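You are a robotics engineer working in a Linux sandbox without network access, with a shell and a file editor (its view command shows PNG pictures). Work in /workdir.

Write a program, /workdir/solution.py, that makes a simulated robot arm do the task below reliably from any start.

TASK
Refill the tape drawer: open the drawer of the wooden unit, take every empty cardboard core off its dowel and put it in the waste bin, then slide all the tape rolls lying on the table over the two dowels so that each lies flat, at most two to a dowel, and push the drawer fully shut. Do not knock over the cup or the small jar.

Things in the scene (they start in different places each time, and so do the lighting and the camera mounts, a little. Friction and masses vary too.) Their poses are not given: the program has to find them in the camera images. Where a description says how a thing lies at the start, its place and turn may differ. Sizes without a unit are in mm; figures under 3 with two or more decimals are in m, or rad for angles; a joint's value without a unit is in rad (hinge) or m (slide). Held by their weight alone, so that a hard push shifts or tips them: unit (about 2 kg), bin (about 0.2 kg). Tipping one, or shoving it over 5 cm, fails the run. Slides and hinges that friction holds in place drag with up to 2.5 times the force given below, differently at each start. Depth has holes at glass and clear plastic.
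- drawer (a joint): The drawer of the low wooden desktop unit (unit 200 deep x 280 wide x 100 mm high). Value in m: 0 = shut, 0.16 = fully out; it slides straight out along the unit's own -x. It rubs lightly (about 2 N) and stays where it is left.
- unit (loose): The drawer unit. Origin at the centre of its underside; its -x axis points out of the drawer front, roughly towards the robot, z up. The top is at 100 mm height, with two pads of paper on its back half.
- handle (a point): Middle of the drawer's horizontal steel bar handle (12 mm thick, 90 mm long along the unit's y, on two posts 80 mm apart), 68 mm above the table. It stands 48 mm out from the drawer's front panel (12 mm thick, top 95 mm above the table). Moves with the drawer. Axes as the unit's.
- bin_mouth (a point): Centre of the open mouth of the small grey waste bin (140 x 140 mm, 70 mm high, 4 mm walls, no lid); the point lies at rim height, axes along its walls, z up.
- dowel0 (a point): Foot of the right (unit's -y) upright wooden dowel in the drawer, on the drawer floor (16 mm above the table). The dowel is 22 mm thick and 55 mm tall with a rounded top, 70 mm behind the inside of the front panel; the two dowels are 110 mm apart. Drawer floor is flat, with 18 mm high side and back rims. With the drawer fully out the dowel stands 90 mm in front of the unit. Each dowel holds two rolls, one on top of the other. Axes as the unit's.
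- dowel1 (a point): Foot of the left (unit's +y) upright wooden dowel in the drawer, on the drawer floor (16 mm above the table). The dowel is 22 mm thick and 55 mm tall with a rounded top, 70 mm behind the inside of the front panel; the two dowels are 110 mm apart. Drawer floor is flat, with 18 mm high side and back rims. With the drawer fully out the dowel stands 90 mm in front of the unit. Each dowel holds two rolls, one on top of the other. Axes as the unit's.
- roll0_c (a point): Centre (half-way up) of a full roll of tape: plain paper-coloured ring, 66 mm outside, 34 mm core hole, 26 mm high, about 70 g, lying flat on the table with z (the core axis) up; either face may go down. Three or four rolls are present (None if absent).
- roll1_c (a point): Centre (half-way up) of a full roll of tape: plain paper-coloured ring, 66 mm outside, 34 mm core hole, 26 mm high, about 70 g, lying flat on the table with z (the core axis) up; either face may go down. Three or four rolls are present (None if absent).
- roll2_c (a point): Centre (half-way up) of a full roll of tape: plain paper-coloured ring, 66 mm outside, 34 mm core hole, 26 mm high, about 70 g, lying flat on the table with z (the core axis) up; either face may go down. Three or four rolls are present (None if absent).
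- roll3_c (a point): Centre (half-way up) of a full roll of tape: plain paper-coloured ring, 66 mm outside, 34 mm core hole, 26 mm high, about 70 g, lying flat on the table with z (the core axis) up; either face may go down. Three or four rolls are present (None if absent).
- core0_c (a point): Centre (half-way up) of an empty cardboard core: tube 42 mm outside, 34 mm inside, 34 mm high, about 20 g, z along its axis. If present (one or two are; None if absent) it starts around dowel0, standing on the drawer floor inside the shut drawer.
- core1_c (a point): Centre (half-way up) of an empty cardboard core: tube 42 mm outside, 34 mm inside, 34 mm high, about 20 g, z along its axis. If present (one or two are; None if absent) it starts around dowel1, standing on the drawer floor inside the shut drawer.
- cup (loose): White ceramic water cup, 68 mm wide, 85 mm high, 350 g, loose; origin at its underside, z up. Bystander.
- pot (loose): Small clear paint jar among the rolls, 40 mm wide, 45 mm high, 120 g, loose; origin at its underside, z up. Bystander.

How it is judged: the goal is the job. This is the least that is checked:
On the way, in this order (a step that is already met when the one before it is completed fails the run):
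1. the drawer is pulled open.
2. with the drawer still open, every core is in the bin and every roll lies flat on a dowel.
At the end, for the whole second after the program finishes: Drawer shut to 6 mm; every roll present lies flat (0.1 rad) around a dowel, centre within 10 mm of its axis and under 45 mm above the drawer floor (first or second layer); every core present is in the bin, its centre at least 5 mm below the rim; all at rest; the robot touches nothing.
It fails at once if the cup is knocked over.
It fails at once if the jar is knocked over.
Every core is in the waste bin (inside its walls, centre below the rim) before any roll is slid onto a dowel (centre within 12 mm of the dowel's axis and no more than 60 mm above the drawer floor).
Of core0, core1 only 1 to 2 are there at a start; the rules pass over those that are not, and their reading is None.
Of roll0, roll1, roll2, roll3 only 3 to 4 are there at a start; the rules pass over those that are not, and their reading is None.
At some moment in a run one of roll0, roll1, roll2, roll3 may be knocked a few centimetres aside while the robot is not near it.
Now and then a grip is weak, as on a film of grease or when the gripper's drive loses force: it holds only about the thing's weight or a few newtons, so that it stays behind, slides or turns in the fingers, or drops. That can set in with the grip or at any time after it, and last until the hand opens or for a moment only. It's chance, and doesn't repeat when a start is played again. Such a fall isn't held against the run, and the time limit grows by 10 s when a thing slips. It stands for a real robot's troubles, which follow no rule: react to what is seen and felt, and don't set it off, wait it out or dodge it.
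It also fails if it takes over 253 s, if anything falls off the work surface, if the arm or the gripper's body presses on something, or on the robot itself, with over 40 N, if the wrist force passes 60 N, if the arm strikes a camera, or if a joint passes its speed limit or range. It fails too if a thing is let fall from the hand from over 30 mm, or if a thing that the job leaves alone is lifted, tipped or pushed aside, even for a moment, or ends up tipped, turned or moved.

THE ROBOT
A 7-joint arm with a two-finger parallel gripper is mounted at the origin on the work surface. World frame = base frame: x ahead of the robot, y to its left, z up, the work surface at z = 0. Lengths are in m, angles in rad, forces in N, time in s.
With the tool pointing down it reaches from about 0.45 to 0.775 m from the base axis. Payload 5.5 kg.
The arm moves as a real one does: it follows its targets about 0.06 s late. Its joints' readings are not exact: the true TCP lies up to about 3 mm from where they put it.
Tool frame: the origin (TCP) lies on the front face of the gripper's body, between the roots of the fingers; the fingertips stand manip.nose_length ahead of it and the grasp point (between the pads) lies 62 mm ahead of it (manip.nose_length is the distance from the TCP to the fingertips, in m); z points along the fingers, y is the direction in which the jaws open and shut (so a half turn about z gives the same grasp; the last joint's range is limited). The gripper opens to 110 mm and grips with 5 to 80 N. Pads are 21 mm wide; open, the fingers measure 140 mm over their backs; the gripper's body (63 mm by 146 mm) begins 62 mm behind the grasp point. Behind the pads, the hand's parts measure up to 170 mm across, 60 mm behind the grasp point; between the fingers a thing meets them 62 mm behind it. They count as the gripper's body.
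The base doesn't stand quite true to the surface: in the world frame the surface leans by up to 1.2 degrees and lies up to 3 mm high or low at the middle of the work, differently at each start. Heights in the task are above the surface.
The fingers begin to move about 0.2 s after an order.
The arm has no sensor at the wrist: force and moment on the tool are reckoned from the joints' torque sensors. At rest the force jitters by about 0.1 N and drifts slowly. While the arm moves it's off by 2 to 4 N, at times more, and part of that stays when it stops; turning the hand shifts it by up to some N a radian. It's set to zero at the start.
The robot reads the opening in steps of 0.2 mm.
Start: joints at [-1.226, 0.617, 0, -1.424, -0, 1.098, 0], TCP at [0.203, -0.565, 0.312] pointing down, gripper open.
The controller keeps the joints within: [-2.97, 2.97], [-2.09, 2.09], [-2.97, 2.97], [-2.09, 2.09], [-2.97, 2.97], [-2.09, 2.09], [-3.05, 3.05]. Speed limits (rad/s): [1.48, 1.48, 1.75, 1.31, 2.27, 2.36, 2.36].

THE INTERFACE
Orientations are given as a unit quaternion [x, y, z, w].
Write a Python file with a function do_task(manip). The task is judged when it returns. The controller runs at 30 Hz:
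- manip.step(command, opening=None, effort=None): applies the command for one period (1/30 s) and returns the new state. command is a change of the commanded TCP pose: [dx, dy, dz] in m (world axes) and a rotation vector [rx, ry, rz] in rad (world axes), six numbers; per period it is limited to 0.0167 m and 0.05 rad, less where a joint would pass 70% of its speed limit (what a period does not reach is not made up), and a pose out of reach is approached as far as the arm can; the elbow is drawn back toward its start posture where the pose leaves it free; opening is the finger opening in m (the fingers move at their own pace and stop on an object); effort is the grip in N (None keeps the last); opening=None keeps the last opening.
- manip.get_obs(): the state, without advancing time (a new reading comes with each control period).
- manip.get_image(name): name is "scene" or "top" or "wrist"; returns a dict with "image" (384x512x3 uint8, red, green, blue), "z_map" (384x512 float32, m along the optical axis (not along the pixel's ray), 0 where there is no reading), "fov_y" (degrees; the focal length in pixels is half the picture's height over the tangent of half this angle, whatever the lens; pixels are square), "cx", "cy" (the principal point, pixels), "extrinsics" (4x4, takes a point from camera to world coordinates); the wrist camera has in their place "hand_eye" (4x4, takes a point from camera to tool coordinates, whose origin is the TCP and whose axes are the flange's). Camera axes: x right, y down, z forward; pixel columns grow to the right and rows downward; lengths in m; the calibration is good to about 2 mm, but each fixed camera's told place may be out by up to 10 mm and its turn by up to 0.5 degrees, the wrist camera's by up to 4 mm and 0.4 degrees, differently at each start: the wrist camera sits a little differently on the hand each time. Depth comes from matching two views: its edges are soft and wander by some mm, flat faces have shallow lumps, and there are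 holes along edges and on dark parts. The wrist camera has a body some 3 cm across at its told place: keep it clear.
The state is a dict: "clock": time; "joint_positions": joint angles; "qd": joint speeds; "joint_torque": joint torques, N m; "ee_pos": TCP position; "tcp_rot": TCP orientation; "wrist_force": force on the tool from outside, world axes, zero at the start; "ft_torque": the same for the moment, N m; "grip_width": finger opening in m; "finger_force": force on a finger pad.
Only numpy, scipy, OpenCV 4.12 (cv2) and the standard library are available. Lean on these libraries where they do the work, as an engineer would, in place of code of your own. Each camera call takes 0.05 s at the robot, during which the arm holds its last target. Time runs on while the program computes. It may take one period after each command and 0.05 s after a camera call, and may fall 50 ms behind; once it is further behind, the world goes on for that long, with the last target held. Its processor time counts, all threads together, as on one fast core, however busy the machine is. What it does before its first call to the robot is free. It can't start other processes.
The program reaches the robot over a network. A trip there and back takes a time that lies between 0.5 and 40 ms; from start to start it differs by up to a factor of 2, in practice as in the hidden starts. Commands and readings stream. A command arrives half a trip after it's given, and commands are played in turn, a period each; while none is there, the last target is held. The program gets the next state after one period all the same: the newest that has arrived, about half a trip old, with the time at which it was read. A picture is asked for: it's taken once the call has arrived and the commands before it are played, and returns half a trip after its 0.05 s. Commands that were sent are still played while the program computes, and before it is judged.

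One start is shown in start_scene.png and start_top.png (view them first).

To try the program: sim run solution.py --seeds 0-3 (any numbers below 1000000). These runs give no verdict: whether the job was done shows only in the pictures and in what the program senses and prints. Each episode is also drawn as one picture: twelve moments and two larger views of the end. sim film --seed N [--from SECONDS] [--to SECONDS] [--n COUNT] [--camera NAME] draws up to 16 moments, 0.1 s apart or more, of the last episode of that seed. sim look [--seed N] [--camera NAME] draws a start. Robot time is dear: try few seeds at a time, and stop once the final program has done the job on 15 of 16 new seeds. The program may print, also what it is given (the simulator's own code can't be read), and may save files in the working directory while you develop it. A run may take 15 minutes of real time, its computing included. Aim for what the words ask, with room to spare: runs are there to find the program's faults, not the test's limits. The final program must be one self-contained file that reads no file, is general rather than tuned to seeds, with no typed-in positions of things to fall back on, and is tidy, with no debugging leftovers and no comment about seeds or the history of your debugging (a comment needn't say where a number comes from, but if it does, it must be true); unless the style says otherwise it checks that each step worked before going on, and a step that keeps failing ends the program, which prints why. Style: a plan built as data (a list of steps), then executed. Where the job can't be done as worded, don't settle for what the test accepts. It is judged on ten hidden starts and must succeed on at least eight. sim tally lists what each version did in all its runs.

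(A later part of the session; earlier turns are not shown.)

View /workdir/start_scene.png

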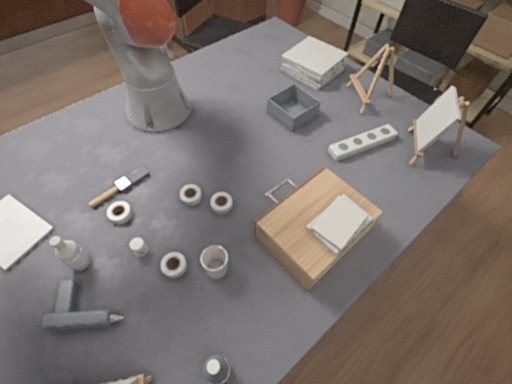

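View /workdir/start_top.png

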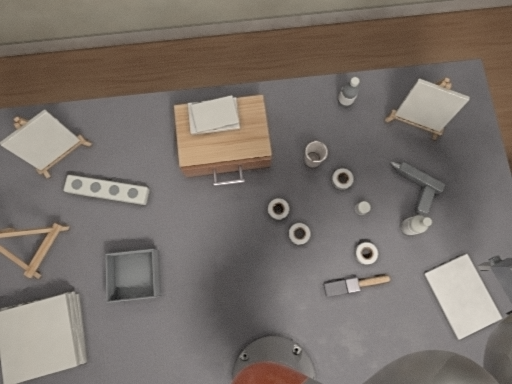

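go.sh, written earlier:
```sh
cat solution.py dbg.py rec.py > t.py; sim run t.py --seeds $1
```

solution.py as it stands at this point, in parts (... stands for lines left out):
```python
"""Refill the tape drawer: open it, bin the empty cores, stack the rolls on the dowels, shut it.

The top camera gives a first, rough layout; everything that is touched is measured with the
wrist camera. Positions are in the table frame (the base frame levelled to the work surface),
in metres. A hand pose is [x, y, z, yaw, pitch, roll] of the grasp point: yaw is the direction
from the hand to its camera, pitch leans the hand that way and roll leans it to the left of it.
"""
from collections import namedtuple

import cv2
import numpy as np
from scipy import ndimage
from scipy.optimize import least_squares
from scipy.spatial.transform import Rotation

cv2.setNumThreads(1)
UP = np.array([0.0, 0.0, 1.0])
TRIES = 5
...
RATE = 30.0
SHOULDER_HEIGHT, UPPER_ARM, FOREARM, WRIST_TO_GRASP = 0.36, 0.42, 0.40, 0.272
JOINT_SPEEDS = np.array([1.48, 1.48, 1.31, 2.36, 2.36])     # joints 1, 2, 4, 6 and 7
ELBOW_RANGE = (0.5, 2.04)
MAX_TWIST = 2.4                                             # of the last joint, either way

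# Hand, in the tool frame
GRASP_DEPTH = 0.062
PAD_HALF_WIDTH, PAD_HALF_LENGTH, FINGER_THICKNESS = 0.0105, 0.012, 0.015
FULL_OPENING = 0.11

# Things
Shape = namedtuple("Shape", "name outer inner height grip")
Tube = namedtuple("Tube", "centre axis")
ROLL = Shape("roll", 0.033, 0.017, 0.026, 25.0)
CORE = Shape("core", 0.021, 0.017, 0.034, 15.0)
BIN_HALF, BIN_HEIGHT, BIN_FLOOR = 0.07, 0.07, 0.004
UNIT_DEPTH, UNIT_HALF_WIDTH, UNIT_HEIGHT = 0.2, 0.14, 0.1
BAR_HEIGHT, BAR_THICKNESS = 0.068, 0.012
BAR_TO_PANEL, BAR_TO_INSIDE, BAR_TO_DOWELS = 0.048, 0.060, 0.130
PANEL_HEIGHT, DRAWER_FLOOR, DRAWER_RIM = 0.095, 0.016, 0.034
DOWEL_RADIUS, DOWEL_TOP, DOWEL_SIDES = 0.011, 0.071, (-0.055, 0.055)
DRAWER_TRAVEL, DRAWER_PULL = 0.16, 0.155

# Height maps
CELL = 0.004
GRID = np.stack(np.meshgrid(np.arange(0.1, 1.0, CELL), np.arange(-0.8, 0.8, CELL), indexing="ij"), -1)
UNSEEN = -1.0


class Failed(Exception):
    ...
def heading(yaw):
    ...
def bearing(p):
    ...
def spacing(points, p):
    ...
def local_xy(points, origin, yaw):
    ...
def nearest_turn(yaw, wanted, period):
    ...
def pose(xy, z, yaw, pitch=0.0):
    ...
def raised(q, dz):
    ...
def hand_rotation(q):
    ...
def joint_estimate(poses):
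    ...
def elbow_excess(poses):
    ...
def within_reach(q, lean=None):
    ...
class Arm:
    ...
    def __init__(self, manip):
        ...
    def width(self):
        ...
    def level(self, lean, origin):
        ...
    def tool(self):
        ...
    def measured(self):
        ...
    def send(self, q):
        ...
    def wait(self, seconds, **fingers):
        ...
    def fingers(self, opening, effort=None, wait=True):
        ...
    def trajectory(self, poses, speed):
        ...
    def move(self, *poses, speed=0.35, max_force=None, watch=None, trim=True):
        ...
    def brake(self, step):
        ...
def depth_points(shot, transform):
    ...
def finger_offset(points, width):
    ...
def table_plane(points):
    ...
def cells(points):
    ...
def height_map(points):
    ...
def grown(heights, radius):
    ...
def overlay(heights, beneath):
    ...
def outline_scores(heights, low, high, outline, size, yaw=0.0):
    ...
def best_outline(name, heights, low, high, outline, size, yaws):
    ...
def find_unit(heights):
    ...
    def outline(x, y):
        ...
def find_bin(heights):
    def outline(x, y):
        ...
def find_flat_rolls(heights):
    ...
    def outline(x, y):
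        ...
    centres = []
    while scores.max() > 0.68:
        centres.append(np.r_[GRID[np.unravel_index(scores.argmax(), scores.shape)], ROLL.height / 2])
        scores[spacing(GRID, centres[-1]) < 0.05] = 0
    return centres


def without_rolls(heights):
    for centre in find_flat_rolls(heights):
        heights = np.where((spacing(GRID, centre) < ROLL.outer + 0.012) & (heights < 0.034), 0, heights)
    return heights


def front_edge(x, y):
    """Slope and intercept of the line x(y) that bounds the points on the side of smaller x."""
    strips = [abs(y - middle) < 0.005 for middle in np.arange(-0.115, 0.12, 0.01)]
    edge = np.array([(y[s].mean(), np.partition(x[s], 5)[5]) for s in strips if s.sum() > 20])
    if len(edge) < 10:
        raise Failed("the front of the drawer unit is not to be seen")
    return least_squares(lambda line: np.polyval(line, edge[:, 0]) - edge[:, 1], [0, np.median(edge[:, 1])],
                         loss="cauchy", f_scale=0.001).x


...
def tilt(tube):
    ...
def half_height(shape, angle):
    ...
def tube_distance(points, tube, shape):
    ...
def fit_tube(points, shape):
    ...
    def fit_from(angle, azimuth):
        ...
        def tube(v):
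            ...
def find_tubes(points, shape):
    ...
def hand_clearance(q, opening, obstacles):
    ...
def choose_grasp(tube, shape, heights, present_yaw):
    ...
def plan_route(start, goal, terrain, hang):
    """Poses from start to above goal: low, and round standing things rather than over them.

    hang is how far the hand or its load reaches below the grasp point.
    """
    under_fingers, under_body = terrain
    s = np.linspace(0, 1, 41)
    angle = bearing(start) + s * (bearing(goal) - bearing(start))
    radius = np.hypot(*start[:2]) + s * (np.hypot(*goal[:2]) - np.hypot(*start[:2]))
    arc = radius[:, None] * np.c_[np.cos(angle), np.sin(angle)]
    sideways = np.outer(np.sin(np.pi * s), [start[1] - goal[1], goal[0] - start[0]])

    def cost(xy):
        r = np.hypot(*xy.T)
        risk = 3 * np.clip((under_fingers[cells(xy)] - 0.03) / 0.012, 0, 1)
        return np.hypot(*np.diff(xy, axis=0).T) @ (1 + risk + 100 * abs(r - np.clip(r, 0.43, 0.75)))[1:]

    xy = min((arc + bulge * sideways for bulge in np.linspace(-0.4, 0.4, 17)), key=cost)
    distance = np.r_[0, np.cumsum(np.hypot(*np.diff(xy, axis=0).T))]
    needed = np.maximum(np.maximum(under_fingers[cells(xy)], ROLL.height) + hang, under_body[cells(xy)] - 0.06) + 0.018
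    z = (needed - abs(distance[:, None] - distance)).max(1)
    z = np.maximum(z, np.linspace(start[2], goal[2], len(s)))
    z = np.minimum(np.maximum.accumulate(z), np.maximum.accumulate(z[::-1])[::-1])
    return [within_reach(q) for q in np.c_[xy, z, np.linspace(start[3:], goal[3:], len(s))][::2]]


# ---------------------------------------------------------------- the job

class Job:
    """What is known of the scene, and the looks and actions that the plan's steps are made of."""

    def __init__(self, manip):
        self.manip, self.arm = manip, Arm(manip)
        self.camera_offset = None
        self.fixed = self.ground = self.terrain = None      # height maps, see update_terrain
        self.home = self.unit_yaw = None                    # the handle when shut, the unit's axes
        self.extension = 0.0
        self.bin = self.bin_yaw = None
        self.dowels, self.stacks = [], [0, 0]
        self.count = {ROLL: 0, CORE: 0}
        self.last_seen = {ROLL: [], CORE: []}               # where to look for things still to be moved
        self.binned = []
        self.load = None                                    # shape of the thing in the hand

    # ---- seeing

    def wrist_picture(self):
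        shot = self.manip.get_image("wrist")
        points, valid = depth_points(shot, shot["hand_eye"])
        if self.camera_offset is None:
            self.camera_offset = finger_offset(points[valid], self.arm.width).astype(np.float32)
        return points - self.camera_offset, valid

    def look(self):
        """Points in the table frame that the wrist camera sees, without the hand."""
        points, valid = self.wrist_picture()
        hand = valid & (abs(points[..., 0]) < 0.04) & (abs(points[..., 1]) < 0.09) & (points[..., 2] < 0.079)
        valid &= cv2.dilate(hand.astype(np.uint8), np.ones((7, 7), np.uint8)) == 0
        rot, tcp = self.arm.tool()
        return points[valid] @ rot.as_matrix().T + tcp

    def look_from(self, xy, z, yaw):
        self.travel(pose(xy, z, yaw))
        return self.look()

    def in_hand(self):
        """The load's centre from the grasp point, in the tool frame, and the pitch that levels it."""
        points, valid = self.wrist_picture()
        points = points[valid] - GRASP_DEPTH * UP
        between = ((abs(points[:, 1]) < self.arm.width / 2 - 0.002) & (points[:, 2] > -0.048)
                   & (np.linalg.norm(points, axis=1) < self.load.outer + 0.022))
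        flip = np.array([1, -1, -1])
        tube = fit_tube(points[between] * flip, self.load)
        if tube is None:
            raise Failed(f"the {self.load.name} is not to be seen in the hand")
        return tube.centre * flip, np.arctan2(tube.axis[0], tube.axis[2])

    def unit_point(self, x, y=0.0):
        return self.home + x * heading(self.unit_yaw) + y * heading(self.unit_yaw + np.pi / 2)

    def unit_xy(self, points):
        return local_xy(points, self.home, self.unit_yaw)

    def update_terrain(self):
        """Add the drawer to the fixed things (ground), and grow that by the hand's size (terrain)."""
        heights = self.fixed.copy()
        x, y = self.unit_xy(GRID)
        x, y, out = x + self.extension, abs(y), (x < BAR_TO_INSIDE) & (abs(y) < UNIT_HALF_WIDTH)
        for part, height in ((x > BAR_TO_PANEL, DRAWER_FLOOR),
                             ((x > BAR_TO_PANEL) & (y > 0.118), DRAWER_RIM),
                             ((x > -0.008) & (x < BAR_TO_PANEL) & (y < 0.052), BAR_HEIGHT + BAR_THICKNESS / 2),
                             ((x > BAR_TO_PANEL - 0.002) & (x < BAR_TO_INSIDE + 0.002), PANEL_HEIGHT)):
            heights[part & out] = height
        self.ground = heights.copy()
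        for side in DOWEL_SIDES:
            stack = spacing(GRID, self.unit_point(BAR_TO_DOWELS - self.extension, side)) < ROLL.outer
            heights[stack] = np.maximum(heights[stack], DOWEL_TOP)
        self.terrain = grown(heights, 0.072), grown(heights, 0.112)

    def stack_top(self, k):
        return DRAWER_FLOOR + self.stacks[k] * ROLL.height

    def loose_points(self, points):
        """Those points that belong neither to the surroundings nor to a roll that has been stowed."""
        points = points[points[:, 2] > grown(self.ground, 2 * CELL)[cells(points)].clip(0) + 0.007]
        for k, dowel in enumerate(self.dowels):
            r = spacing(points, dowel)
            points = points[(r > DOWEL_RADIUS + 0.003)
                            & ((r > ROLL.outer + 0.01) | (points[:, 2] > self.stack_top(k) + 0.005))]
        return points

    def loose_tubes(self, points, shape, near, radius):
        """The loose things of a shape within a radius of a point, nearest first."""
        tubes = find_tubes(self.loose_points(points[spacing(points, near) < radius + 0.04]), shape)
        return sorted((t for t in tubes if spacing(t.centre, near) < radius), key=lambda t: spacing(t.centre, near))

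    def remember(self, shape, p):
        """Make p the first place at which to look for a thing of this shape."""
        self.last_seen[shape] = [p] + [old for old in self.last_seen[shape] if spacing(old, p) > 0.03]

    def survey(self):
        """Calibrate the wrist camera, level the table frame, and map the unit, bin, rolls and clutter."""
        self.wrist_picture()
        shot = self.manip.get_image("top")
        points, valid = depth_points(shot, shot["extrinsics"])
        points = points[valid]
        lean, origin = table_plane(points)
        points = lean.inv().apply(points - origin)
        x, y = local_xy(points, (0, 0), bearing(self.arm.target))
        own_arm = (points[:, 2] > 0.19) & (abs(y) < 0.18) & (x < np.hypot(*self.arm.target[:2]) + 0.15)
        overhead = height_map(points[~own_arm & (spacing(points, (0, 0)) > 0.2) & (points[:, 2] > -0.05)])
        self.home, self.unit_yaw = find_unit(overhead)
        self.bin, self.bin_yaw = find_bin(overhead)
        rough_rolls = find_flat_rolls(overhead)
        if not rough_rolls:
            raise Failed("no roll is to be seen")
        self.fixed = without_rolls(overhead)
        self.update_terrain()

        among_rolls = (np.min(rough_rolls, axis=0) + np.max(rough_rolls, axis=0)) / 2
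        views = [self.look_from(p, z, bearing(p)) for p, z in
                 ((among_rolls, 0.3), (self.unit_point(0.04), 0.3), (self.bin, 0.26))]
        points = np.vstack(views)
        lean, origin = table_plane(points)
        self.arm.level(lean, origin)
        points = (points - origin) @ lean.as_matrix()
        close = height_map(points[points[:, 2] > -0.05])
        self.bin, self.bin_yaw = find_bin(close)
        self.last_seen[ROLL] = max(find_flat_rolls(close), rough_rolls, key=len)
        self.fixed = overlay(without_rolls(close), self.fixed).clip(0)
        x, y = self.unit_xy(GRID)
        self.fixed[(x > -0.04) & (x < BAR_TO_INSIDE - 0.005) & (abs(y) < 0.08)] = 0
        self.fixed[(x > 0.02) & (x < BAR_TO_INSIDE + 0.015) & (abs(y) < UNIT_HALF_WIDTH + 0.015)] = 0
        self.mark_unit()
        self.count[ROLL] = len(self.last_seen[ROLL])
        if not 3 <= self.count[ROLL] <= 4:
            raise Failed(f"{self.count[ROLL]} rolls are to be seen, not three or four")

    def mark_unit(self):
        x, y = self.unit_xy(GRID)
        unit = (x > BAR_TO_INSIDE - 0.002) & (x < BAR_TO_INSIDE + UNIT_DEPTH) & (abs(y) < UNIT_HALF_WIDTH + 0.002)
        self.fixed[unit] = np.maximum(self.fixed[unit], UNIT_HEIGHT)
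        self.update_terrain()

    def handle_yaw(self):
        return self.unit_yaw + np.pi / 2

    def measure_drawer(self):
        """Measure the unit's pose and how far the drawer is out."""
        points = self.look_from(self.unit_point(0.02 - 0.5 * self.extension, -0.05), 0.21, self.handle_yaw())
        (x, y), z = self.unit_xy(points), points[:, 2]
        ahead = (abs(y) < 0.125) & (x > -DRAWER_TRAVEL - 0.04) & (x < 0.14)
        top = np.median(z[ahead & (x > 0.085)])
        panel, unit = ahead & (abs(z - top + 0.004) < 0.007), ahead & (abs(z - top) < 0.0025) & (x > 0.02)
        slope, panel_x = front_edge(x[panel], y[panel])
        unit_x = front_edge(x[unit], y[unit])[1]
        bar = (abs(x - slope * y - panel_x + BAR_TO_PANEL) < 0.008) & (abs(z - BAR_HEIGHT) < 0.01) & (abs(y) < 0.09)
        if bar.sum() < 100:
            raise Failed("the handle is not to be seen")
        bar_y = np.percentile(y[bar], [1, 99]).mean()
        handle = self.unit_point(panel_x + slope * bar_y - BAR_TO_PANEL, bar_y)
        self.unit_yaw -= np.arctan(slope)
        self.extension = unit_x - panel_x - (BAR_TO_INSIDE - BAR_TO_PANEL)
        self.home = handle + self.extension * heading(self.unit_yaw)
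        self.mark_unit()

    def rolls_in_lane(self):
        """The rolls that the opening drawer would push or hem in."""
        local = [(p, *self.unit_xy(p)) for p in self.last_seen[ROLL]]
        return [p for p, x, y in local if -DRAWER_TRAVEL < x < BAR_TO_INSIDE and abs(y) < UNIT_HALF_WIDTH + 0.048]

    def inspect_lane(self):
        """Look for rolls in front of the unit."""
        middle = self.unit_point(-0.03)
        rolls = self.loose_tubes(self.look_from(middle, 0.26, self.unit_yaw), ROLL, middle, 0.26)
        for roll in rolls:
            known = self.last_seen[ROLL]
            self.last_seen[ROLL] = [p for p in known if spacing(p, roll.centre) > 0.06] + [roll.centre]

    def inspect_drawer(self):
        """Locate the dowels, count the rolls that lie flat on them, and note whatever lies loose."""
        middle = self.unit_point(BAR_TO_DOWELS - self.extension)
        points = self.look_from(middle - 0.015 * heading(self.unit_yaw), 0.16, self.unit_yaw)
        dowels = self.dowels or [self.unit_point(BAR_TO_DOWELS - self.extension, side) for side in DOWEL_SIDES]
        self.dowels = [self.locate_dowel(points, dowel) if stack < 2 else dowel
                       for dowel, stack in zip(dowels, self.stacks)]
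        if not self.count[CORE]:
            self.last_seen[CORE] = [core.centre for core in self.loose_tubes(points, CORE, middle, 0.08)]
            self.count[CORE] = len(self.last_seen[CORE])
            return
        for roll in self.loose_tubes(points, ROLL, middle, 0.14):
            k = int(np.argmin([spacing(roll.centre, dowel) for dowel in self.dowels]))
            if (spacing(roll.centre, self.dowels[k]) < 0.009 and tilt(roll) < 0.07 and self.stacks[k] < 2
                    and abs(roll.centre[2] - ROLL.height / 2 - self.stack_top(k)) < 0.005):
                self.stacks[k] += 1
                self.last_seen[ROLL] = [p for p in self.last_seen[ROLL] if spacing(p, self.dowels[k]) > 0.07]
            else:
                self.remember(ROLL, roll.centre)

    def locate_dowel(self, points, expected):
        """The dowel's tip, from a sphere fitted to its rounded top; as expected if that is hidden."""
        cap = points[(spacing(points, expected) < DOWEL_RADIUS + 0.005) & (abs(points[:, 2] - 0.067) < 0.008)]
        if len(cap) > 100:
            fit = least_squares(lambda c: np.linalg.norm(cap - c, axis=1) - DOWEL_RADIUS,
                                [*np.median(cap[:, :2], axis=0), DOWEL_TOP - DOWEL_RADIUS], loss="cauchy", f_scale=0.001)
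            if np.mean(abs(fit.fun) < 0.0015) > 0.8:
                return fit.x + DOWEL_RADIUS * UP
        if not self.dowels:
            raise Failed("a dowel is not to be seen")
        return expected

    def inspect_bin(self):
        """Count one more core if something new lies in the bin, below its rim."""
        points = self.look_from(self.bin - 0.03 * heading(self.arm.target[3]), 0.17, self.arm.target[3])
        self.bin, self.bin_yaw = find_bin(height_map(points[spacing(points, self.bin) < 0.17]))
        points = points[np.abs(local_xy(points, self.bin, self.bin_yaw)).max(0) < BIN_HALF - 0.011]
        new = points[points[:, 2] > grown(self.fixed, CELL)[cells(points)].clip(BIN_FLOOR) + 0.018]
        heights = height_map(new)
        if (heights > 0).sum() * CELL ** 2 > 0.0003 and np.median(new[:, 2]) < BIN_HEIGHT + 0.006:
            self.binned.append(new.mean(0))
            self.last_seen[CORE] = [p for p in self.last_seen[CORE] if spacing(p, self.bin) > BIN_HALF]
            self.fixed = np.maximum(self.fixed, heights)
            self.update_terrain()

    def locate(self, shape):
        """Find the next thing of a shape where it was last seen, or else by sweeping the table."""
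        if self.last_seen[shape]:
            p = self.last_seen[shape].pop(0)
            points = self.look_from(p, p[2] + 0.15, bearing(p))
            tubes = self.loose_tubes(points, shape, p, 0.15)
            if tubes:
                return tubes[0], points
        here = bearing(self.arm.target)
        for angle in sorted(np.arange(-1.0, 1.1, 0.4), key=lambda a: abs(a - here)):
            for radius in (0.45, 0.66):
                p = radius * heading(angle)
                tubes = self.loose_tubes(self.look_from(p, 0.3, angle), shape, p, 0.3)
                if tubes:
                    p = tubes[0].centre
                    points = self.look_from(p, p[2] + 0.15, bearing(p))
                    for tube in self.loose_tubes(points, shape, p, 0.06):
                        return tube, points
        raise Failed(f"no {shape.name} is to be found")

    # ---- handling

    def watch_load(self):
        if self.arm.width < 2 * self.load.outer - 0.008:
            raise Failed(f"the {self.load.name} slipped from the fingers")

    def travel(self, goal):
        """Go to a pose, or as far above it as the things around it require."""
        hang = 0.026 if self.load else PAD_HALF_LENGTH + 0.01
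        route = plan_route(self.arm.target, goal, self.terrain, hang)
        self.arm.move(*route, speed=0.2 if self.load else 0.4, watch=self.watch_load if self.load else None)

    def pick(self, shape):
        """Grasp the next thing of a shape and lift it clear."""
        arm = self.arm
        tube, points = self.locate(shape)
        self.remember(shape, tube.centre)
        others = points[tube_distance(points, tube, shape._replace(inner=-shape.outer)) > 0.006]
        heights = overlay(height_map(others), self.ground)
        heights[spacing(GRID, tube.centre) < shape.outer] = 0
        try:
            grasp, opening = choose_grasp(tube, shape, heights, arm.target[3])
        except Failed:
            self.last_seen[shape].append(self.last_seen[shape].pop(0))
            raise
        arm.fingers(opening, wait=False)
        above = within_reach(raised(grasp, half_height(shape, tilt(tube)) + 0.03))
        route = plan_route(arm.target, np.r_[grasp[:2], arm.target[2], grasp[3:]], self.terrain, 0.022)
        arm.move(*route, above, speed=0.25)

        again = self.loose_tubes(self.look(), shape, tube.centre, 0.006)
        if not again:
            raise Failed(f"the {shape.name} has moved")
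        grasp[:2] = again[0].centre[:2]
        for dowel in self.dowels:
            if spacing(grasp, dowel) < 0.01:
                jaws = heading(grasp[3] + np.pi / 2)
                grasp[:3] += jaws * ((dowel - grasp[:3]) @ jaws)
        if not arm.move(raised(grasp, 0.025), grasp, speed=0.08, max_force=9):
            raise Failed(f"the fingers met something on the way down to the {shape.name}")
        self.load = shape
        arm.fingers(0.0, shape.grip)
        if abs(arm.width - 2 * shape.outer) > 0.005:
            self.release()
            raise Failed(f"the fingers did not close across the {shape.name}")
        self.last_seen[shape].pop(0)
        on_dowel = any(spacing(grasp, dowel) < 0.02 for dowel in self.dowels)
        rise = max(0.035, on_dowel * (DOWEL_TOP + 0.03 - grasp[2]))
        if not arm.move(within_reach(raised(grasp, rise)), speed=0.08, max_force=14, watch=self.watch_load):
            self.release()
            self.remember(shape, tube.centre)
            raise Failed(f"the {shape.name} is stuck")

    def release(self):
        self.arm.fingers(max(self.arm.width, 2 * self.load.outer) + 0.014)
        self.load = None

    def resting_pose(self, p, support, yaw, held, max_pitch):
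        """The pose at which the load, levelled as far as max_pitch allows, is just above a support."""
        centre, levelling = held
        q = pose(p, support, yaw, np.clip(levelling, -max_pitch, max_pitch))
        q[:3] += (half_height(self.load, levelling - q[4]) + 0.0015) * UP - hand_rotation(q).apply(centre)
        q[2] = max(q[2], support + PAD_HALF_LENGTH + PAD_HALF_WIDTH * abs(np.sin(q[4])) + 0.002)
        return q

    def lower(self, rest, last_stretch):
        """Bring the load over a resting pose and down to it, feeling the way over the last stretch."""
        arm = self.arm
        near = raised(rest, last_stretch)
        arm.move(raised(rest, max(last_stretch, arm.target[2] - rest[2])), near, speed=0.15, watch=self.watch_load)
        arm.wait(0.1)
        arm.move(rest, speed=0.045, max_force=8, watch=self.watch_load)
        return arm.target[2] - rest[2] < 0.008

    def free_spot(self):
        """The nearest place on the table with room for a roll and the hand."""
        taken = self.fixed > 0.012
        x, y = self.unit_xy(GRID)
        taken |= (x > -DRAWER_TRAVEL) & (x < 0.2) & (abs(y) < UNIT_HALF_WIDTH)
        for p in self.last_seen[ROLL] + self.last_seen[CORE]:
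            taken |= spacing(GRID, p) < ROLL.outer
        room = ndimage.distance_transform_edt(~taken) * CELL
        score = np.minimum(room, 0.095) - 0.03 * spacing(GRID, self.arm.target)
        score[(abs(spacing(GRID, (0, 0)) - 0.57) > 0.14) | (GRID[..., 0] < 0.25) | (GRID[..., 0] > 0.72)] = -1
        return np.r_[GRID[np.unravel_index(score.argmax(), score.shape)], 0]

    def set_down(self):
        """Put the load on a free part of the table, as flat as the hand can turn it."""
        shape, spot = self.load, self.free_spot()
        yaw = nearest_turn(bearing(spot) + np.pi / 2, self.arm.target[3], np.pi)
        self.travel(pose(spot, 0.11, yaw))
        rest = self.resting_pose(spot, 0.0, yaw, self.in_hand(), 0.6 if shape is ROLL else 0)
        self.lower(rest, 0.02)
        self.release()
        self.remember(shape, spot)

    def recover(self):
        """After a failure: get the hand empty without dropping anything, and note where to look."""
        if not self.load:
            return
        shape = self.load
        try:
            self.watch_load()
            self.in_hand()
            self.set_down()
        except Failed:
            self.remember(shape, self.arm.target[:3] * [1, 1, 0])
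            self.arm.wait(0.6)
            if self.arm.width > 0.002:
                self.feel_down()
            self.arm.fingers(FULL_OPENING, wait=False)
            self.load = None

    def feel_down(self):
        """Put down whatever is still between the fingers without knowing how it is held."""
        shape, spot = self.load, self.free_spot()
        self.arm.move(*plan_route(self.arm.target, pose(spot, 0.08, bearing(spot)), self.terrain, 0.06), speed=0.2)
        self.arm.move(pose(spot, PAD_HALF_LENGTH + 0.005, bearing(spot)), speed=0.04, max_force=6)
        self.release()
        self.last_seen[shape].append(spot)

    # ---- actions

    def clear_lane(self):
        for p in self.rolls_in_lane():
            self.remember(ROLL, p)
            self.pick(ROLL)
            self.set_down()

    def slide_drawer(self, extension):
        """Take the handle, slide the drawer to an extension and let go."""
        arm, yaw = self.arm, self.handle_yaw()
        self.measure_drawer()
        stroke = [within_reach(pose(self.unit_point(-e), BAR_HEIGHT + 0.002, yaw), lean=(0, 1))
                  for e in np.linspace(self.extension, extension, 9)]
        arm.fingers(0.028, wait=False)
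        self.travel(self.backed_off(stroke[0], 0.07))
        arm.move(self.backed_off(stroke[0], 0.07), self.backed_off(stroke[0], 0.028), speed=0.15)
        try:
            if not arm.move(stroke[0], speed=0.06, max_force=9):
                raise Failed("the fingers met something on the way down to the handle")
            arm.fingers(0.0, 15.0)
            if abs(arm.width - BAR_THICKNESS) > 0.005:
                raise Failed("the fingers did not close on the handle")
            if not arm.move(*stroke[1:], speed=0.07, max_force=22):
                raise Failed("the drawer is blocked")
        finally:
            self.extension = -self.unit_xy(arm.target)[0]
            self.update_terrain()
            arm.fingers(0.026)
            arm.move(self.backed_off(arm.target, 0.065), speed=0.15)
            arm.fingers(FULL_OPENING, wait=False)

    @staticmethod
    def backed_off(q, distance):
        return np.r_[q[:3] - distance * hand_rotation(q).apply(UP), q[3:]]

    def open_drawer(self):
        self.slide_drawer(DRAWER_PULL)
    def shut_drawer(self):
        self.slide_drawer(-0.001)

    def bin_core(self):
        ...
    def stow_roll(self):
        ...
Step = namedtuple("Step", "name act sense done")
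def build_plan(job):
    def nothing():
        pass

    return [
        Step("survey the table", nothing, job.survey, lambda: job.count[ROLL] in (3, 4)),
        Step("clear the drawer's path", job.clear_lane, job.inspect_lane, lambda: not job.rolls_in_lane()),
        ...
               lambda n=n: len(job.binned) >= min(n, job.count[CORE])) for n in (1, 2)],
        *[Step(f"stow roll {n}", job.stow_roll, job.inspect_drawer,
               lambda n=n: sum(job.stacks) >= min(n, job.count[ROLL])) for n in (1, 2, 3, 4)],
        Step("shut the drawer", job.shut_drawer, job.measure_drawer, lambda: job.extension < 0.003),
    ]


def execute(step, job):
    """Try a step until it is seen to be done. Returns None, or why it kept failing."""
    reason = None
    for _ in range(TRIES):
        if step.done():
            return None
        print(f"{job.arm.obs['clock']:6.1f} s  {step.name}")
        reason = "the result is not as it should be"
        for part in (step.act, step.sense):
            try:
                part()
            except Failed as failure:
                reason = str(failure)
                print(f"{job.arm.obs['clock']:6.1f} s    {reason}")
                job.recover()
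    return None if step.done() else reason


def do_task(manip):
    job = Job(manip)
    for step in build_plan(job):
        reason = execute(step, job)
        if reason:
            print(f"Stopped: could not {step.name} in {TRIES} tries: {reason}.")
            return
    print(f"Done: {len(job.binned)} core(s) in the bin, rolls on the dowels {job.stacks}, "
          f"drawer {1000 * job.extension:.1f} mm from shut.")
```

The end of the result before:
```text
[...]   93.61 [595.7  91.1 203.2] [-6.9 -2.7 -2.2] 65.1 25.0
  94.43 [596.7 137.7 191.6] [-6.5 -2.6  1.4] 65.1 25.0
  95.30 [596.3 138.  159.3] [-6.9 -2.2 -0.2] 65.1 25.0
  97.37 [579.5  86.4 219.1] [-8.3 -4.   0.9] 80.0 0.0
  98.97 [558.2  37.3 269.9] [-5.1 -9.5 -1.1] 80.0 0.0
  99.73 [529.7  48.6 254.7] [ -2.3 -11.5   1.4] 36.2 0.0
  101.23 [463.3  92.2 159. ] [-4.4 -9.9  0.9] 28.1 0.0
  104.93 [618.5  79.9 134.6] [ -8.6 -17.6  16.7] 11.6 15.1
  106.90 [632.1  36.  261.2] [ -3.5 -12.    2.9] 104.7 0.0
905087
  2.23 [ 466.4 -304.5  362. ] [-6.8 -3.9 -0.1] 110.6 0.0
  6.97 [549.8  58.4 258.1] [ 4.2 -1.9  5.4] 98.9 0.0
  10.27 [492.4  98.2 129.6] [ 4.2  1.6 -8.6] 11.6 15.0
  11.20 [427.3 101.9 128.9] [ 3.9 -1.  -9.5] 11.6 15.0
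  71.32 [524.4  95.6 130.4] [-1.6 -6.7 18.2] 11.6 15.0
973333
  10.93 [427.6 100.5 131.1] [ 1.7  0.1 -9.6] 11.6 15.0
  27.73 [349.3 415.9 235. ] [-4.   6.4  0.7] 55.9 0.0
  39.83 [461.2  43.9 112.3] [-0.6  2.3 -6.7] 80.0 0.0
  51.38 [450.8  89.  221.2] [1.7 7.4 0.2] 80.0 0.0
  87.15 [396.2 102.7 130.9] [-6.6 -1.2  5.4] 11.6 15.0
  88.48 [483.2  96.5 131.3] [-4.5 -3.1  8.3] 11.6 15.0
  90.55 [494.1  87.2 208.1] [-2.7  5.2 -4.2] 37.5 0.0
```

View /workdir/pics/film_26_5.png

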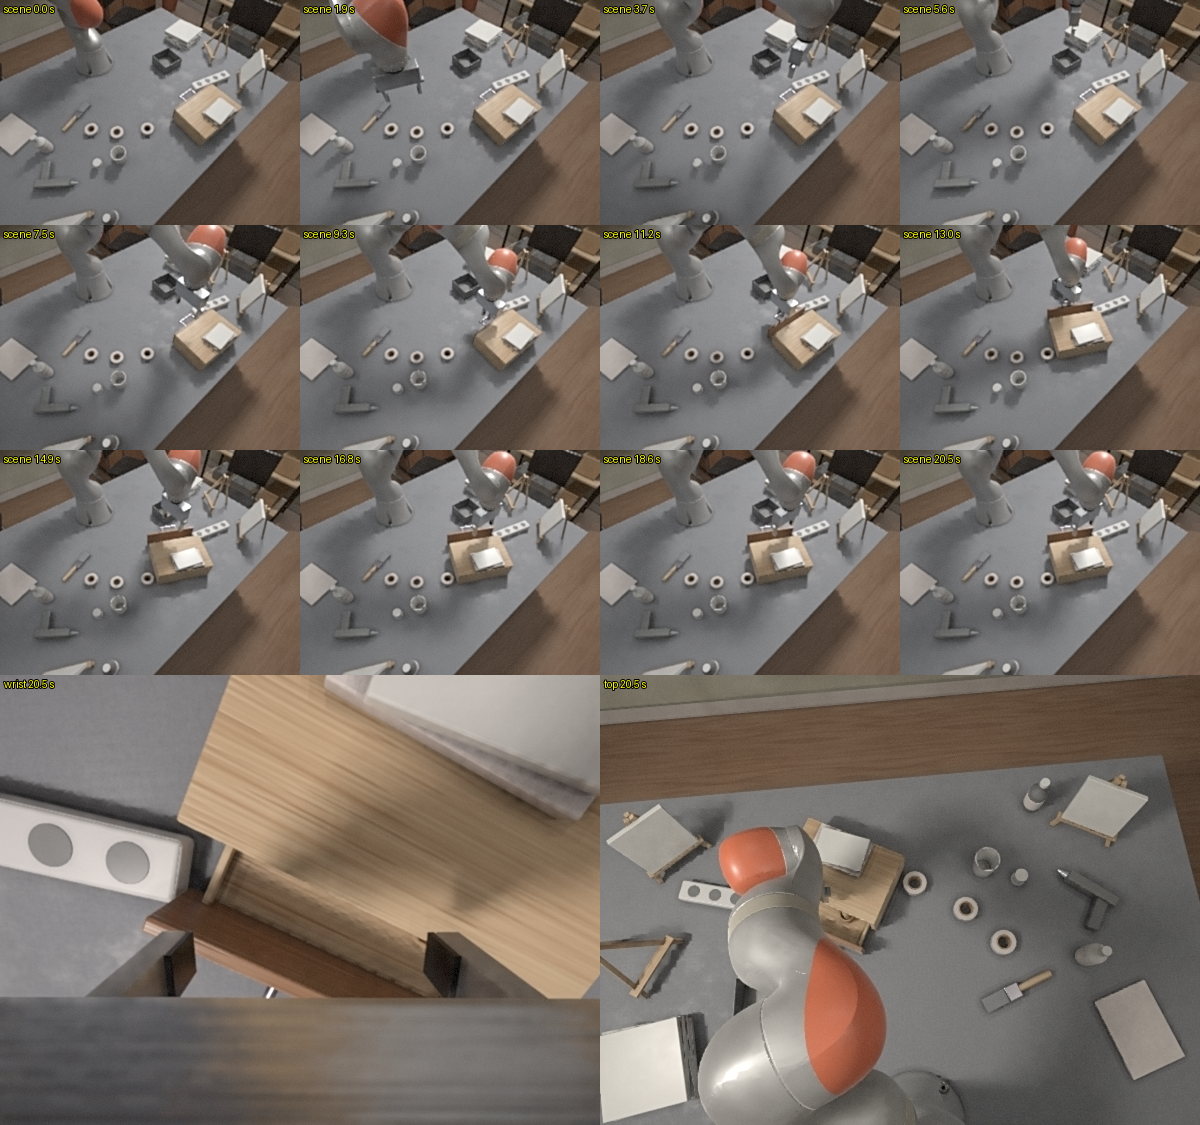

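```bash
cd /workdir; cat > ed.py <<'E'
import re
s=open('solution.py').read()
def rep(a,b):
    global s
    assert s.count(a)==1,(s.count(a),a); s=s.replace(a,b)
def between(a,b,new):
    global s
    i=s.index(a);j=s.index(b,i);s=s[:i]+new+s[j:]
rep("UNIT_DEPTH, UNIT_HALF_WIDTH, UNIT_HEIGHT = 0.2, 0.14, 0.1\n","UNIT_DEPTH, UNIT_HALF_WIDTH, UNIT_HEIGHT, PAPER_TOP = 0.2, 0.14, 0.1, 0.125\n")
rep("PANEL_HEIGHT, DRAWER_FLOOR, DRAWER_RIM = 0.095, 0.016, 0.034\n","""BAR_TO_BACK = BAR_TO_INSIDE + UNIT_DEPTH
BAR_TO_PIVOT = 0.21                                         # about which the unit turns when pushed sideways
PANEL_HEIGHT, DRAWER_FLOOR, DRAWER_RIM, DRAWER_HALF_WIDTH = 0.095, 0.016, 0.034, 0.122
""")
between("def without_rolls","def front_edge",'''def without_rolls(heights, centres):
    for centre in centres:
        heights = np.where((spacing(GRID, centre) < ROLL.outer + 0.012) & (heights < 0.034), heights.clip(max=0), heights)
    return heights


''')
between("    def update_terrain","    def stack_top",'''    def update_terrain(self):
        """Add the unit to the fixed things (ground), and grow that by the hand's size (terrain)."""
        x, y = self.unit_xy(GRID)
        y, slid = abs(y), x + self.extension
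        body = (x > BAR_TO_INSIDE - 0.002) & (x < BAR_TO_BACK) & (y < UNIT_HALF_WIDTH + 0.002)
        tray = (slid > BAR_TO_PANEL) & (x < BAR_TO_INSIDE) & (y < DRAWER_HALF_WIDTH)
        panel = (slid > BAR_TO_PANEL - 0.002) & (slid < BAR_TO_INSIDE + 0.002) & (y < UNIT_HALF_WIDTH)
        handle = (slid > -0.008) & (slid < BAR_TO_PANEL) & (y < 0.052)
        self.ground = np.maximum(self.fixed, np.select(
            [body & (x > BAR_TO_INSIDE + 0.09), body, panel, handle, tray & (y > DRAWER_HALF_WIDTH - 0.01), tray],
            [PAPER_TOP, UNIT_HEIGHT, PANEL_HEIGHT, BAR_HEIGHT + BAR_THICKNESS / 2, DRAWER_RIM, DRAWER_FLOOR]
        ).astype(np.float32))
        stacks = np.hypot(slid - BAR_TO_DOWELS, y - DOWEL_SIDES[1]) < ROLL.outer
        heights = np.maximum(self.ground, stacks * np.float32(DOWEL_TOP))
        self.terrain = grown(heights, 0.072), grown(heights, 0.112)

''')
between("    def survey(self)","    def handle_yaw",'''    def overhead_map(self):
        """Heights as the top camera sees them, without the arm."""
        shot = self.manip.get_image("top")
        points, valid = depth_points(shot, shot["extrinsics"])
        lean, origin = table_plane(points[valid])
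        points = lean.inv().apply(points[valid] - origin)
        x, y = local_xy(points, (0, 0), bearing(self.arm.target))
        own_arm = (points[:, 2] > 0.19) & (abs(y) < 0.18) & (x < np.hypot(*self.arm.target[:2]) + 0.15)
        return height_map(points[~own_arm & (spacing(points, (0, 0)) > 0.2) & (points[:, 2] > -0.05)])

    def survey(self):
        """Calibrate the wrist camera, level the table frame, and map the unit, bin, rolls and clutter."""
        self.wrist_picture()
        overhead = self.overhead_map()
        self.home, self.unit_yaw = find_unit(overhead)
        self.bin, self.bin_yaw = find_bin(overhead)
        rough_rolls = find_flat_rolls(overhead)
        if not rough_rolls:
            raise Failed("no roll is to be seen")
        self.fixed = without_rolls(overhead, rough_rolls)
        self.update_terrain()

        among_rolls = (np.min(rough_rolls, axis=0) + np.max(rough_rolls, axis=0)) / 2
        views = [self.look_from(p, z, bearing(p)) for p, z in
                 ((among_rolls, 0.3), (self.unit_point(0.02), 0.3), (self.bin, 0.26))]
        lean, origin = table_plane(np.vstack(views))
        self.arm.level(lean, origin)
        maps = [height_map((view[view[:, 2] > -0.05] - origin) @ lean.as_matrix()) for view in views]
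        rolls = [find_flat_rolls(heights) for heights in maps]
        close = without_rolls(np.max(maps, axis=0), sum(rolls, rough_rolls))
        self.bin, self.bin_yaw = find_bin(close)
        self.measure_drawer()

        self.fixed = overlay(close, self.fixed).clip(0)
        x, y = self.unit_xy(GRID)
        beyond_unit = np.max([BAR_TO_PANEL - x, x - BAR_TO_BACK - 0.02, abs(y) - UNIT_HALF_WIDTH], axis=0)
        self.fixed[(beyond_unit < 0.012) | ((abs(x) < 0.06) & (abs(y) < 0.08))] = 0
        self.update_terrain()
        self.last_seen[ROLL] = max(rolls[0], rough_rolls, key=len)
        self.count[ROLL] = len(self.last_seen[ROLL])
        if not 3 <= self.count[ROLL] <= 4:
            raise Failed(f"{self.count[ROLL]} rolls are to be seen, not three or four")

''')
rep("        self.mark_unit()\n",'''        self.update_terrain()

    def lane_gaps(self, turns):
        """The gap between the fixed things and the unit with its drawer out, were it turned by each angle."""
        solid = ndimage.binary_opening(self.fixed > 0.012, np.ones((3, 3)))
        solid |= np.abs(local_xy(GRID, self.bin, self.bin_yaw)).max(0) < BIN_HALF
        gaps = []
        for turn in turns:
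            x, y = local_xy(GRID[solid], self.unit_point(BAR_TO_PIVOT), self.unit_yaw + turn)
            x += BAR_TO_PIVOT
            gaps.append(np.max([BAR_TO_PANEL - DRAWER_PULL - x, x - BAR_TO_BACK, abs(y) - UNIT_HALF_WIDTH], axis=0).min())
        return np.array(gaps)
''')
between("    def locate_dowel","    def inspect_bin",'''    def locate_dowel(self, points, expected):
        """The middle of the dowel's top, or where it was last seen if it is hidden."""
        near = points[(spacing(points, expected) < DOWEL_RADIUS + 0.008) & (points[:, 2] > DOWEL_TOP - 0.006)]
        if len(near) > 100:
            cap = near[near[:, 2] > np.percentile(near[:, 2], 90) - 0.0015]
            tip = np.r_[cap[:, :2].mean(0), np.median(cap[:, 2])]
            if abs(np.percentile(spacing(cap, tip), 98) - DOWEL_RADIUS) < 0.003 and abs(tip[2] - DOWEL_TOP) < 0.005:
                return tip
        if not self.dowels:
            raise Failed("a dowel is not to be seen")
        return expected

''')
between("    def in_hand","    def unit_point",'''    def between_fingers(self):
        """Points seen between the fingers, from the grasp point in the tool frame."""
        points, valid = self.wrist_picture()
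        points = points[valid] - GRASP_DEPTH * UP
        return points[(abs(points[:, 1]) < self.arm.width / 2 - 0.003) & (points[:, 2] > -0.048)
                      & (np.linalg.norm(points, axis=1) < self.load.outer + 0.022)]

    def in_hand(self):
        """The load's centre from the grasp point, in the tool frame, and the pitch that levels it."""
        flip = np.array([1, -1, -1])
        tube = fit_tube(self.between_fingers() * flip, self.load)
        if tube is None:
            raise Failed(f"the {self.load.name} cannot be made out in the hand")
        return tube.centre * flip, np.arctan2(tube.axis[0], tube.axis[2])

''')
between("        again = self.loose_tubes","        for dowel in self.dowels:\n            if spacing(grasp",'''        points = self.look()
        distances = abs(tube_distance(self.loose_points(points[spacing(points, tube.centre) < shape.outer + 0.004]),
                                      tube, shape))
        if (distances < 0.003).sum() < max(100, 0.75 * (distances < 0.012).sum()):
            raise Failed(f"the {shape.name} has moved")
''')
rep("        arm.fingers(0.0, shape.grip)\n","        arm.fingers(2 * shape.outer - SQUEEZE, shape.grip)\n")
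rep("FULL_OPENING = 0.11\n","FULL_OPENING = 0.11\nSQUEEZE = 0.014         # the fingers are ordered this far into a thing, so they stop short of the dowel if it slips\n")
rep("2 * self.load.outer) + 0.014)","2 * self.load.outer) + 0.011)")
between("    def set_down","    # ---- actions",'''    def set_down(self):
        """Put the load on a free part of the table, as flat as the hand can turn it."""
        shape, spot = self.load, self.free_spot()
        yaw = nearest_turn(bearing(spot) + np.pi / 2, self.arm.target[3], np.pi)
        self.travel(pose(spot, 0.11, yaw))
        try:
            held, last_stretch = self.in_hand(), 0.02
        except Failed:
            held, last_stretch = (np.zeros(3), 0.0), 0.06
        self.lower(self.resting_pose(spot, 0.0, yaw, held, 0.6 if shape is ROLL else 0), last_stretch)
        self.release()
        self.remember(shape, spot)

    def recover(self):
        """After a failure: put down what is still held, or note where it was lost."""
        if not self.load:
            return
        try:
            self.watch_load()
            if len(self.between_fingers()) < 200:
                raise Failed("the hand is empty")
            self.set_down()
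        except Failed:
            self.remember(self.load, self.arm.target[:3] * [1, 1, 0])
            self.release()

''')
between("    def slide_drawer","    @staticmethod",'''    @contextmanager
    def holding_handle(self, grip):
        """Close the fingers on the handle; afterwards let go and back off."""
        arm = self.arm
        self.measure_drawer()
        grasp = self.handle_pose(self.extension)
        arm.fingers(0.028, wait=False)
        self.travel(self.backed_off(grasp, 0.07))
        arm.move(self.backed_off(grasp, 0.07), self.backed_off(grasp, 0.028), speed=0.15)
        try:
            if not arm.move(grasp, speed=0.06, max_force=9):
                raise Failed("the fingers met something on the way down to the handle")
            arm.fingers(0.0, grip)
            if abs(arm.width - BAR_THICKNESS) > 0.005:
                raise Failed("the fingers did not close on the handle")
            yield
        finally:
            self.extension = -self.unit_xy(arm.target)[0]
            self.update_terrain()
            arm.fingers(0.026)
            arm.move(self.backed_off(arm.target, 0.08), speed=0.15)
            arm.fingers(FULL_OPENING, wait=False)

    def handle_pose(self, extension, turn=0.0):
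        p = self.unit_point(BAR_TO_PIVOT) - (BAR_TO_PIVOT + extension) * heading(self.unit_yaw + turn)
        return within_reach(pose(p, BAR_HEIGHT + 0.002, self.handle_yaw() + turn), lean=(0, 1))

    def turn_unit(self):
        """Swing the unit by its handle, as little as lets the drawer pass what stands in its way."""
        turns = np.arange(-0.3, 0.301, 0.005)
        gaps = self.lane_gaps(turns)
        if gaps.max() < LANE_GAP + 0.002:
            raise Failed("the drawer's path is blocked, and turning the unit a little would not free it")
        turn = min(turns[gaps >= min(gaps.max(), LANE_GAP + 0.007)], key=abs)
        with self.holding_handle(30.0):
            start = self.arm.target[3]
            self.arm.move(*[self.handle_pose(self.extension, t) for t in np.linspace(0, turn, 5)],
                          speed=0.03, max_force=30)
            pivot = self.unit_point(BAR_TO_PIVOT)
            self.unit_yaw += self.arm.target[3] - start
            self.home = pivot - BAR_TO_PIVOT * heading(self.unit_yaw)

    def slide_drawer(self, extension):
        """Slide the drawer to an extension, with a little play in the fingers so that it does not bind."""
        with self.holding_handle(15.0):
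            self.arm.fingers(BAR_THICKNESS + 0.0015, 40.0)
            nearly = extension + np.clip(self.extension - extension, -0.006, 0.006)
            stroke = [self.handle_pose(e) for e in np.linspace(self.extension, nearly, 9)]
            if not (self.arm.move(*stroke, speed=0.07, max_force=13)
                    and self.arm.move(self.handle_pose(extension), speed=0.02, max_force=20)):
                raise Failed("the drawer is blocked")

''')
rep("self.slide_drawer(-0.001)","self.slide_drawer(-0.002)")
rep("from collections import namedtuple\n","from collections import namedtuple\nfrom contextlib import contextmanager\n")
rep("DRAWER_TRAVEL, DRAWER_PULL = 0.16, 0.155\n","DRAWER_TRAVEL, DRAWER_PULL = 0.16, 0.156\nLANE_GAP = 0.002                                            # least gap between the moving drawer and a fixed thing\n")
rep('''        Step("clear the drawer's path"''','''        Step("turn the unit clear of what blocks its drawer", job.turn_unit, job.measure_drawer,
             lambda: job.lane_gaps([0])[0] > LANE_GAP),
        Step("move the rolls out of the drawer's path"''')
between("def execute","def do_task",'''def attempt(action, job):
    """Run an action. Returns None, or why it failed, with the hand made empty again."""
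    try:
        action()
    except Failed as failure:
        print(f"{job.arm.obs['clock']:6.1f} s    {failure}")
        job.recover()
        return str(failure)
    return None


def execute(step, job):
    """Try a step until it is seen to be done. Returns None, or why it kept failing."""
    if step.done():
        return None
    for _ in range(TRIES):
        print(f"{job.arm.obs['clock']:6.1f} s  {step.name}")
        act_failure, sense_failure = attempt(step.act, job), attempt(step.sense, job)
        if not sense_failure and step.done():
            return None
    return sense_failure or act_failure or "the result is not as it should be"


''')
open('solution.py','w').write(s)
E
python3 ed.py; cat >> dbg.py <<'E'
_wrap('lane_gaps',lambda s,r:_m(r[::6]))
_sv=Job.survey
def _s2(s):
    _sv(s); cv2.imwrite('d/fixed_%d.png'%(s.home[1]*1e3),cv2.resize(cv2.applyColorMap(np.clip(s.fixed[::-1,::-1]*2500,0,255).astype('u1'),cv2.COLORMAP_TURBO),None,fx=2,fy=2,interpolation=0))
Job.survey=_s2
E
sh go.sh 5,13,11; ls d/*.png
```

```text
seed 5: ran (84.83 s, 0.82 s of it while the program computed)
  peaks (forces smoothed over 0.04 s; joint_speed as a share of its limit): {'wrist_N': 5.32, 'joint_speed': 0.61}
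  printed:
       0.0 s  survey the table
         .   7.1 measure_drawer ([601.2, 232.5], -35.3, 0.1)
         .   7.1 survey ([-2.0999999046325684, -1.5, -0.0], [[420.0, -280.0, 13.0], [524.0, -192.0, 13.0], [608.0, -56.0, 13.0]], [320.0, 356.0, 0.0])
         .   7.1 lane_gaps [-44.6]
       7.1 s  turn the unit clear of what blocks its drawer
         .   7.1 lane_gaps [-93.5, -94.1, -94.6, -90.5, -84.6, -77.7, -71.0, -64.3, -57.6, -51.1, -44.6, -38.2, -32.1, -26.1, -20.3, -14.5, -8.9, -3.4, 2.0, 7.3, 12.5]
         .   7.7 measure_drawer ([601.2, 231.5], -35.3, 0.1)
         .  15.2 measure_drawer ([606.6, 174.6], 238.6, 0.6)
         .  15.2 lane_gaps [8.7]
      15.2 s  open the drawer
         .  15.8 measure_drawer ([606.6, 174.2], 237.6, 0.4)
         .  24.9 measure_drawer ([605.7, 175.1], 239.8, 154.2)
      24.9 s  find the dowels and cores
         .  26.6 inspect_drawer ([[594.4, 115.6, 70.8], [569.0, 221.3, 70.9]], [0, 0], [[593.5, 114.5, 32.5]])
      26.6 s  bin core 1
         .  27.3 locate ([593.3, 114.9, 32.4], 16.1)
            grasp [593.3, 114.9, 36.4, -8.7, 0.0, 0.0] 0.062 gap 12.3
         .  33.8 in_hand ([-0.9, -0.0, 3.6], 11.6, 41.3)
      37.7 s  stow roll 1
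         .  40.0 locate ([424.2, -277.4, 11.9], 6.2)
            grasp [424.2, -277.4, 15.9, -579.1, 0.0, 0.0] 0.08600000000000001 gap 41.1
         .  46.4 in_hand ([-1.4, -0.1, 3.7], -2.3, 63.7)
         .  50.5 inspect_drawer ([[594.5, 115.3, 71.1], [568.9, 221.3, 71.0]], [1, 0], [])
      50.5 s  stow roll 2
         .  52.1 locate ([523.9, -188.7, 12.4], 2.0)
            grasp [523.9, -188.7, 16.4, -345.8, 0.0, 0.0] 0.08600000000000001 gap 63.9
         .  58.4 in_hand ([-1.4, 0.1, 6.8], -7.0, 65.1)
         .  62.5 inspect_drawer ([[594.5, 115.3, 71.0], [569.2, 221.0, 71.1]], [1, 1], [])
      62.5 s  stow roll 3
         .  63.6 locate ([629.5, -100.6, 12.7], 1.6)
            grasp [629.5, -100.6, 16.7, -58.5, 0.0, 0.0] 0.08600000000000001 gap 32.9
         .  69.0 in_hand ([-1.2, -0.2, 3.7], -4.3, 65.2)
         .  72.5 inspect_drawer ([[594.5, 115.3, 71.1], [569.2, 221.3, 71.1]], [2, 1], [])
      72.5 s  shut the drawer
         .  74.2 measure_drawer ([606.2, 174.7], 240.7, 154.3)
         .  83.4 measure_drawer ([606.5, 174.2], 238.7, -0.0)
    Done: 1 core(s) in the bin, rolls on the dowels [2, 1], drawer -0.0 mm from shut.
    saved d/run_991302.pkl
seed 13: ran (29.44 s, 0.66 s of it while the program computed)
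  peaks (forces smoothed over 0.04 s; joint_speed as a share of its limit): {'wrist_N': 5.73, 'joint_speed': 0.61}
  printed:
       0.0 s  survey the table
         .   7.4 measure_drawer ([597.8, 196.2], -39.4, 0.0)
         .   7.4 survey ([0.8999999761581421, -2.5999999046325684, -3.4000000953674316], [[500.0, -144.0, 13.0], [668.0, -232.0, 13.0], [508.0, -392.0, 13.0], [480.0, -44.0, 13.0]], [300.0, 336.0, 0.0])
         .   7.4 lane_gaps [-8.4]
       7.4 s  turn the unit clear of what blocks its drawer
         .   7.4 lane_gaps [-75.7, -71.0, -63.7, -56.5, -49.3, -42.3, -35.3, -28.4, -21.6, -14.9, -8.4, -1.9, 4.1, 9.8, 15.4, 20.8, 26.1, 31.3, 32.2, 28.6, 24.9]
         .   8.1 measure_drawer ([597.7, 196.5], -38.3, 0.1)
         .  14.2 measure_drawer ([597.6, 177.8], 47.4, 0.5)
         .  14.2 lane_gaps [9.4]
      14.2 s  open the drawer
         .  14.8 measure_drawer ([597.6, 177.8], 48.0, 0.5)
      23.8 s    the handle is not to be seen
      23.8 s  open the drawer
      24.3 s    the handle is not to be seen
      24.9 s    the handle is not to be seen
      24.9 s  open the drawer
      25.4 s    the handle is not to be seen
      25.9 s    the handle is not to be seen
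      25.9 s  open the drawer
      26.4 s    the handle is not to be seen
      27.0 s    the handle is not to be seen
      27.0 s  open the drawer
      27.5 s    the handle is not to be seen
      28.0 s    the handle is not to be seen
    Stopped: could not open the drawer in 5 tries: the handle is not to be seen.
    saved d/run_370817.pkl
seed 11: ran (88.63 s, 1.03 s of it while the program computed)
  peaks (forces smoothed over 0.04 s; joint_speed as a share of its limit): {'wrist_N': 6.78, 'joint_speed': 0.6}
  printed:
       0.0 s  survey the table
         .   6.7 measure_drawer ([488.1, 114.0], -85.5, 0.4)
         .   6.7 survey ([3.9000000953674316, -1.5, -0.30000001192092896], [[484.0, -312.0, 13.0], [636.0, -120.0, 13.0], [400.0, -208.0, 13.0]], [296.0, 304.0, 0.0])
         .   6.7 lane_gaps [19.1]
       6.7 s  open the drawer
         .   7.3 measure_drawer ([487.8, 113.4], -84.8, -0.0)
         .  16.3 measure_drawer ([487.5, 114.4], -83.6, 153.4)
      16.3 s  find the dowels and cores
         .  18.1 inspect_drawer ([[458.3, 62.4, 71.1], [467.2, 171.2, 71.1]], [0, 0], [[456.3, 63.0, 32.6], [467.3, 172.0, 32.6]])
      18.1 s  bin core 1
         .  18.8 locate ([456.2, 62.4, 32.3], 12.4)
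            grasp [456.2, 62.4, 36.3, 36.0, 0.0, 0.0] 0.062 gap 12.1
         .  24.7 in_hand ([-1.0, -0.2, 3.4], 3.0, 40.8)
      28.6 s  bin core 2
         .  29.9 locate ([468.2, 170.7, 32.9], 8.4)
            grasp [468.2, 170.7, 36.9, -50.5, 0.0, 0.0] 0.062 gap 11.3
         .  35.8 in_hand ([-0.6, -0.1, 3.2], -1.8, 40.8)
      40.6 s  stow roll 1
         .  43.1 locate ([541.3, -292.6, 10.9], 8.4)
            grasp [541.3, -292.6, 14.9, -795.6, 0.0, 0.0] 0.08600000000000001 gap 24.9
         .  49.3 in_hand ([-1.5, -0.2, 3.0], -7.5, 64.6)
         .  53.5 inspect_drawer ([[458.7, 62.3, 71.3], [467.5, 170.7, 71.0]], [1, 0], [])
      53.5 s  stow roll 2
         .  54.9 locate ([640.0, -122.1, 12.9], 4.8)
            grasp [640.0, -122.1, 16.9, -1488.5, 0.0, 0.0] 0.08600000000000001 gap 12.8
         .  61.9 in_hand ([1.4, -0.1, 3.8], -7.0, 64.1)
         .  66.1 inspect_drawer ([[458.8, 62.5, 71.3], [467.3, 170.6, 71.1]], [1, 1], [])
      66.1 s  stow roll 3
         .  67.5 locate ([403.3, -207.2, 11.3], 7.4)
            grasp [403.3, -207.2, 15.3, -474.5, 0.0, 0.0] 0.08600000000000001 gap 26.7
         .  72.9 in_hand ([-1.3, -0.1, 3.6], -7.6, 63.9)
         .  76.4 inspect_drawer ([[458.8, 62.3, 71.3], [467.5, 171.0, 71.1]], [2, 1], [])
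      76.4 s  shut the drawer
         .  78.2 measure_drawer ([487.7, 114.6], -81.2, 153.4)
         .  87.2 measure_drawer ([488.0, 114.3], -84.0, 0.0)
    Done: 2 core(s) in the bin, rolls on the dowels [2, 1], drawer 0.0 mm from shut.
    saved d/run_840965.pkl
seed 5 drawn, picture: /workdir/pics/film_29_5.png
seed 11 drawn, picture: /workdir/pics/film_29_11.png
seed 13 drawn, picture: /workdir/pics/film_29_13.png
3 run
d/fixed_114.png
d/fixed_196.png
d/fixed_232.png
```

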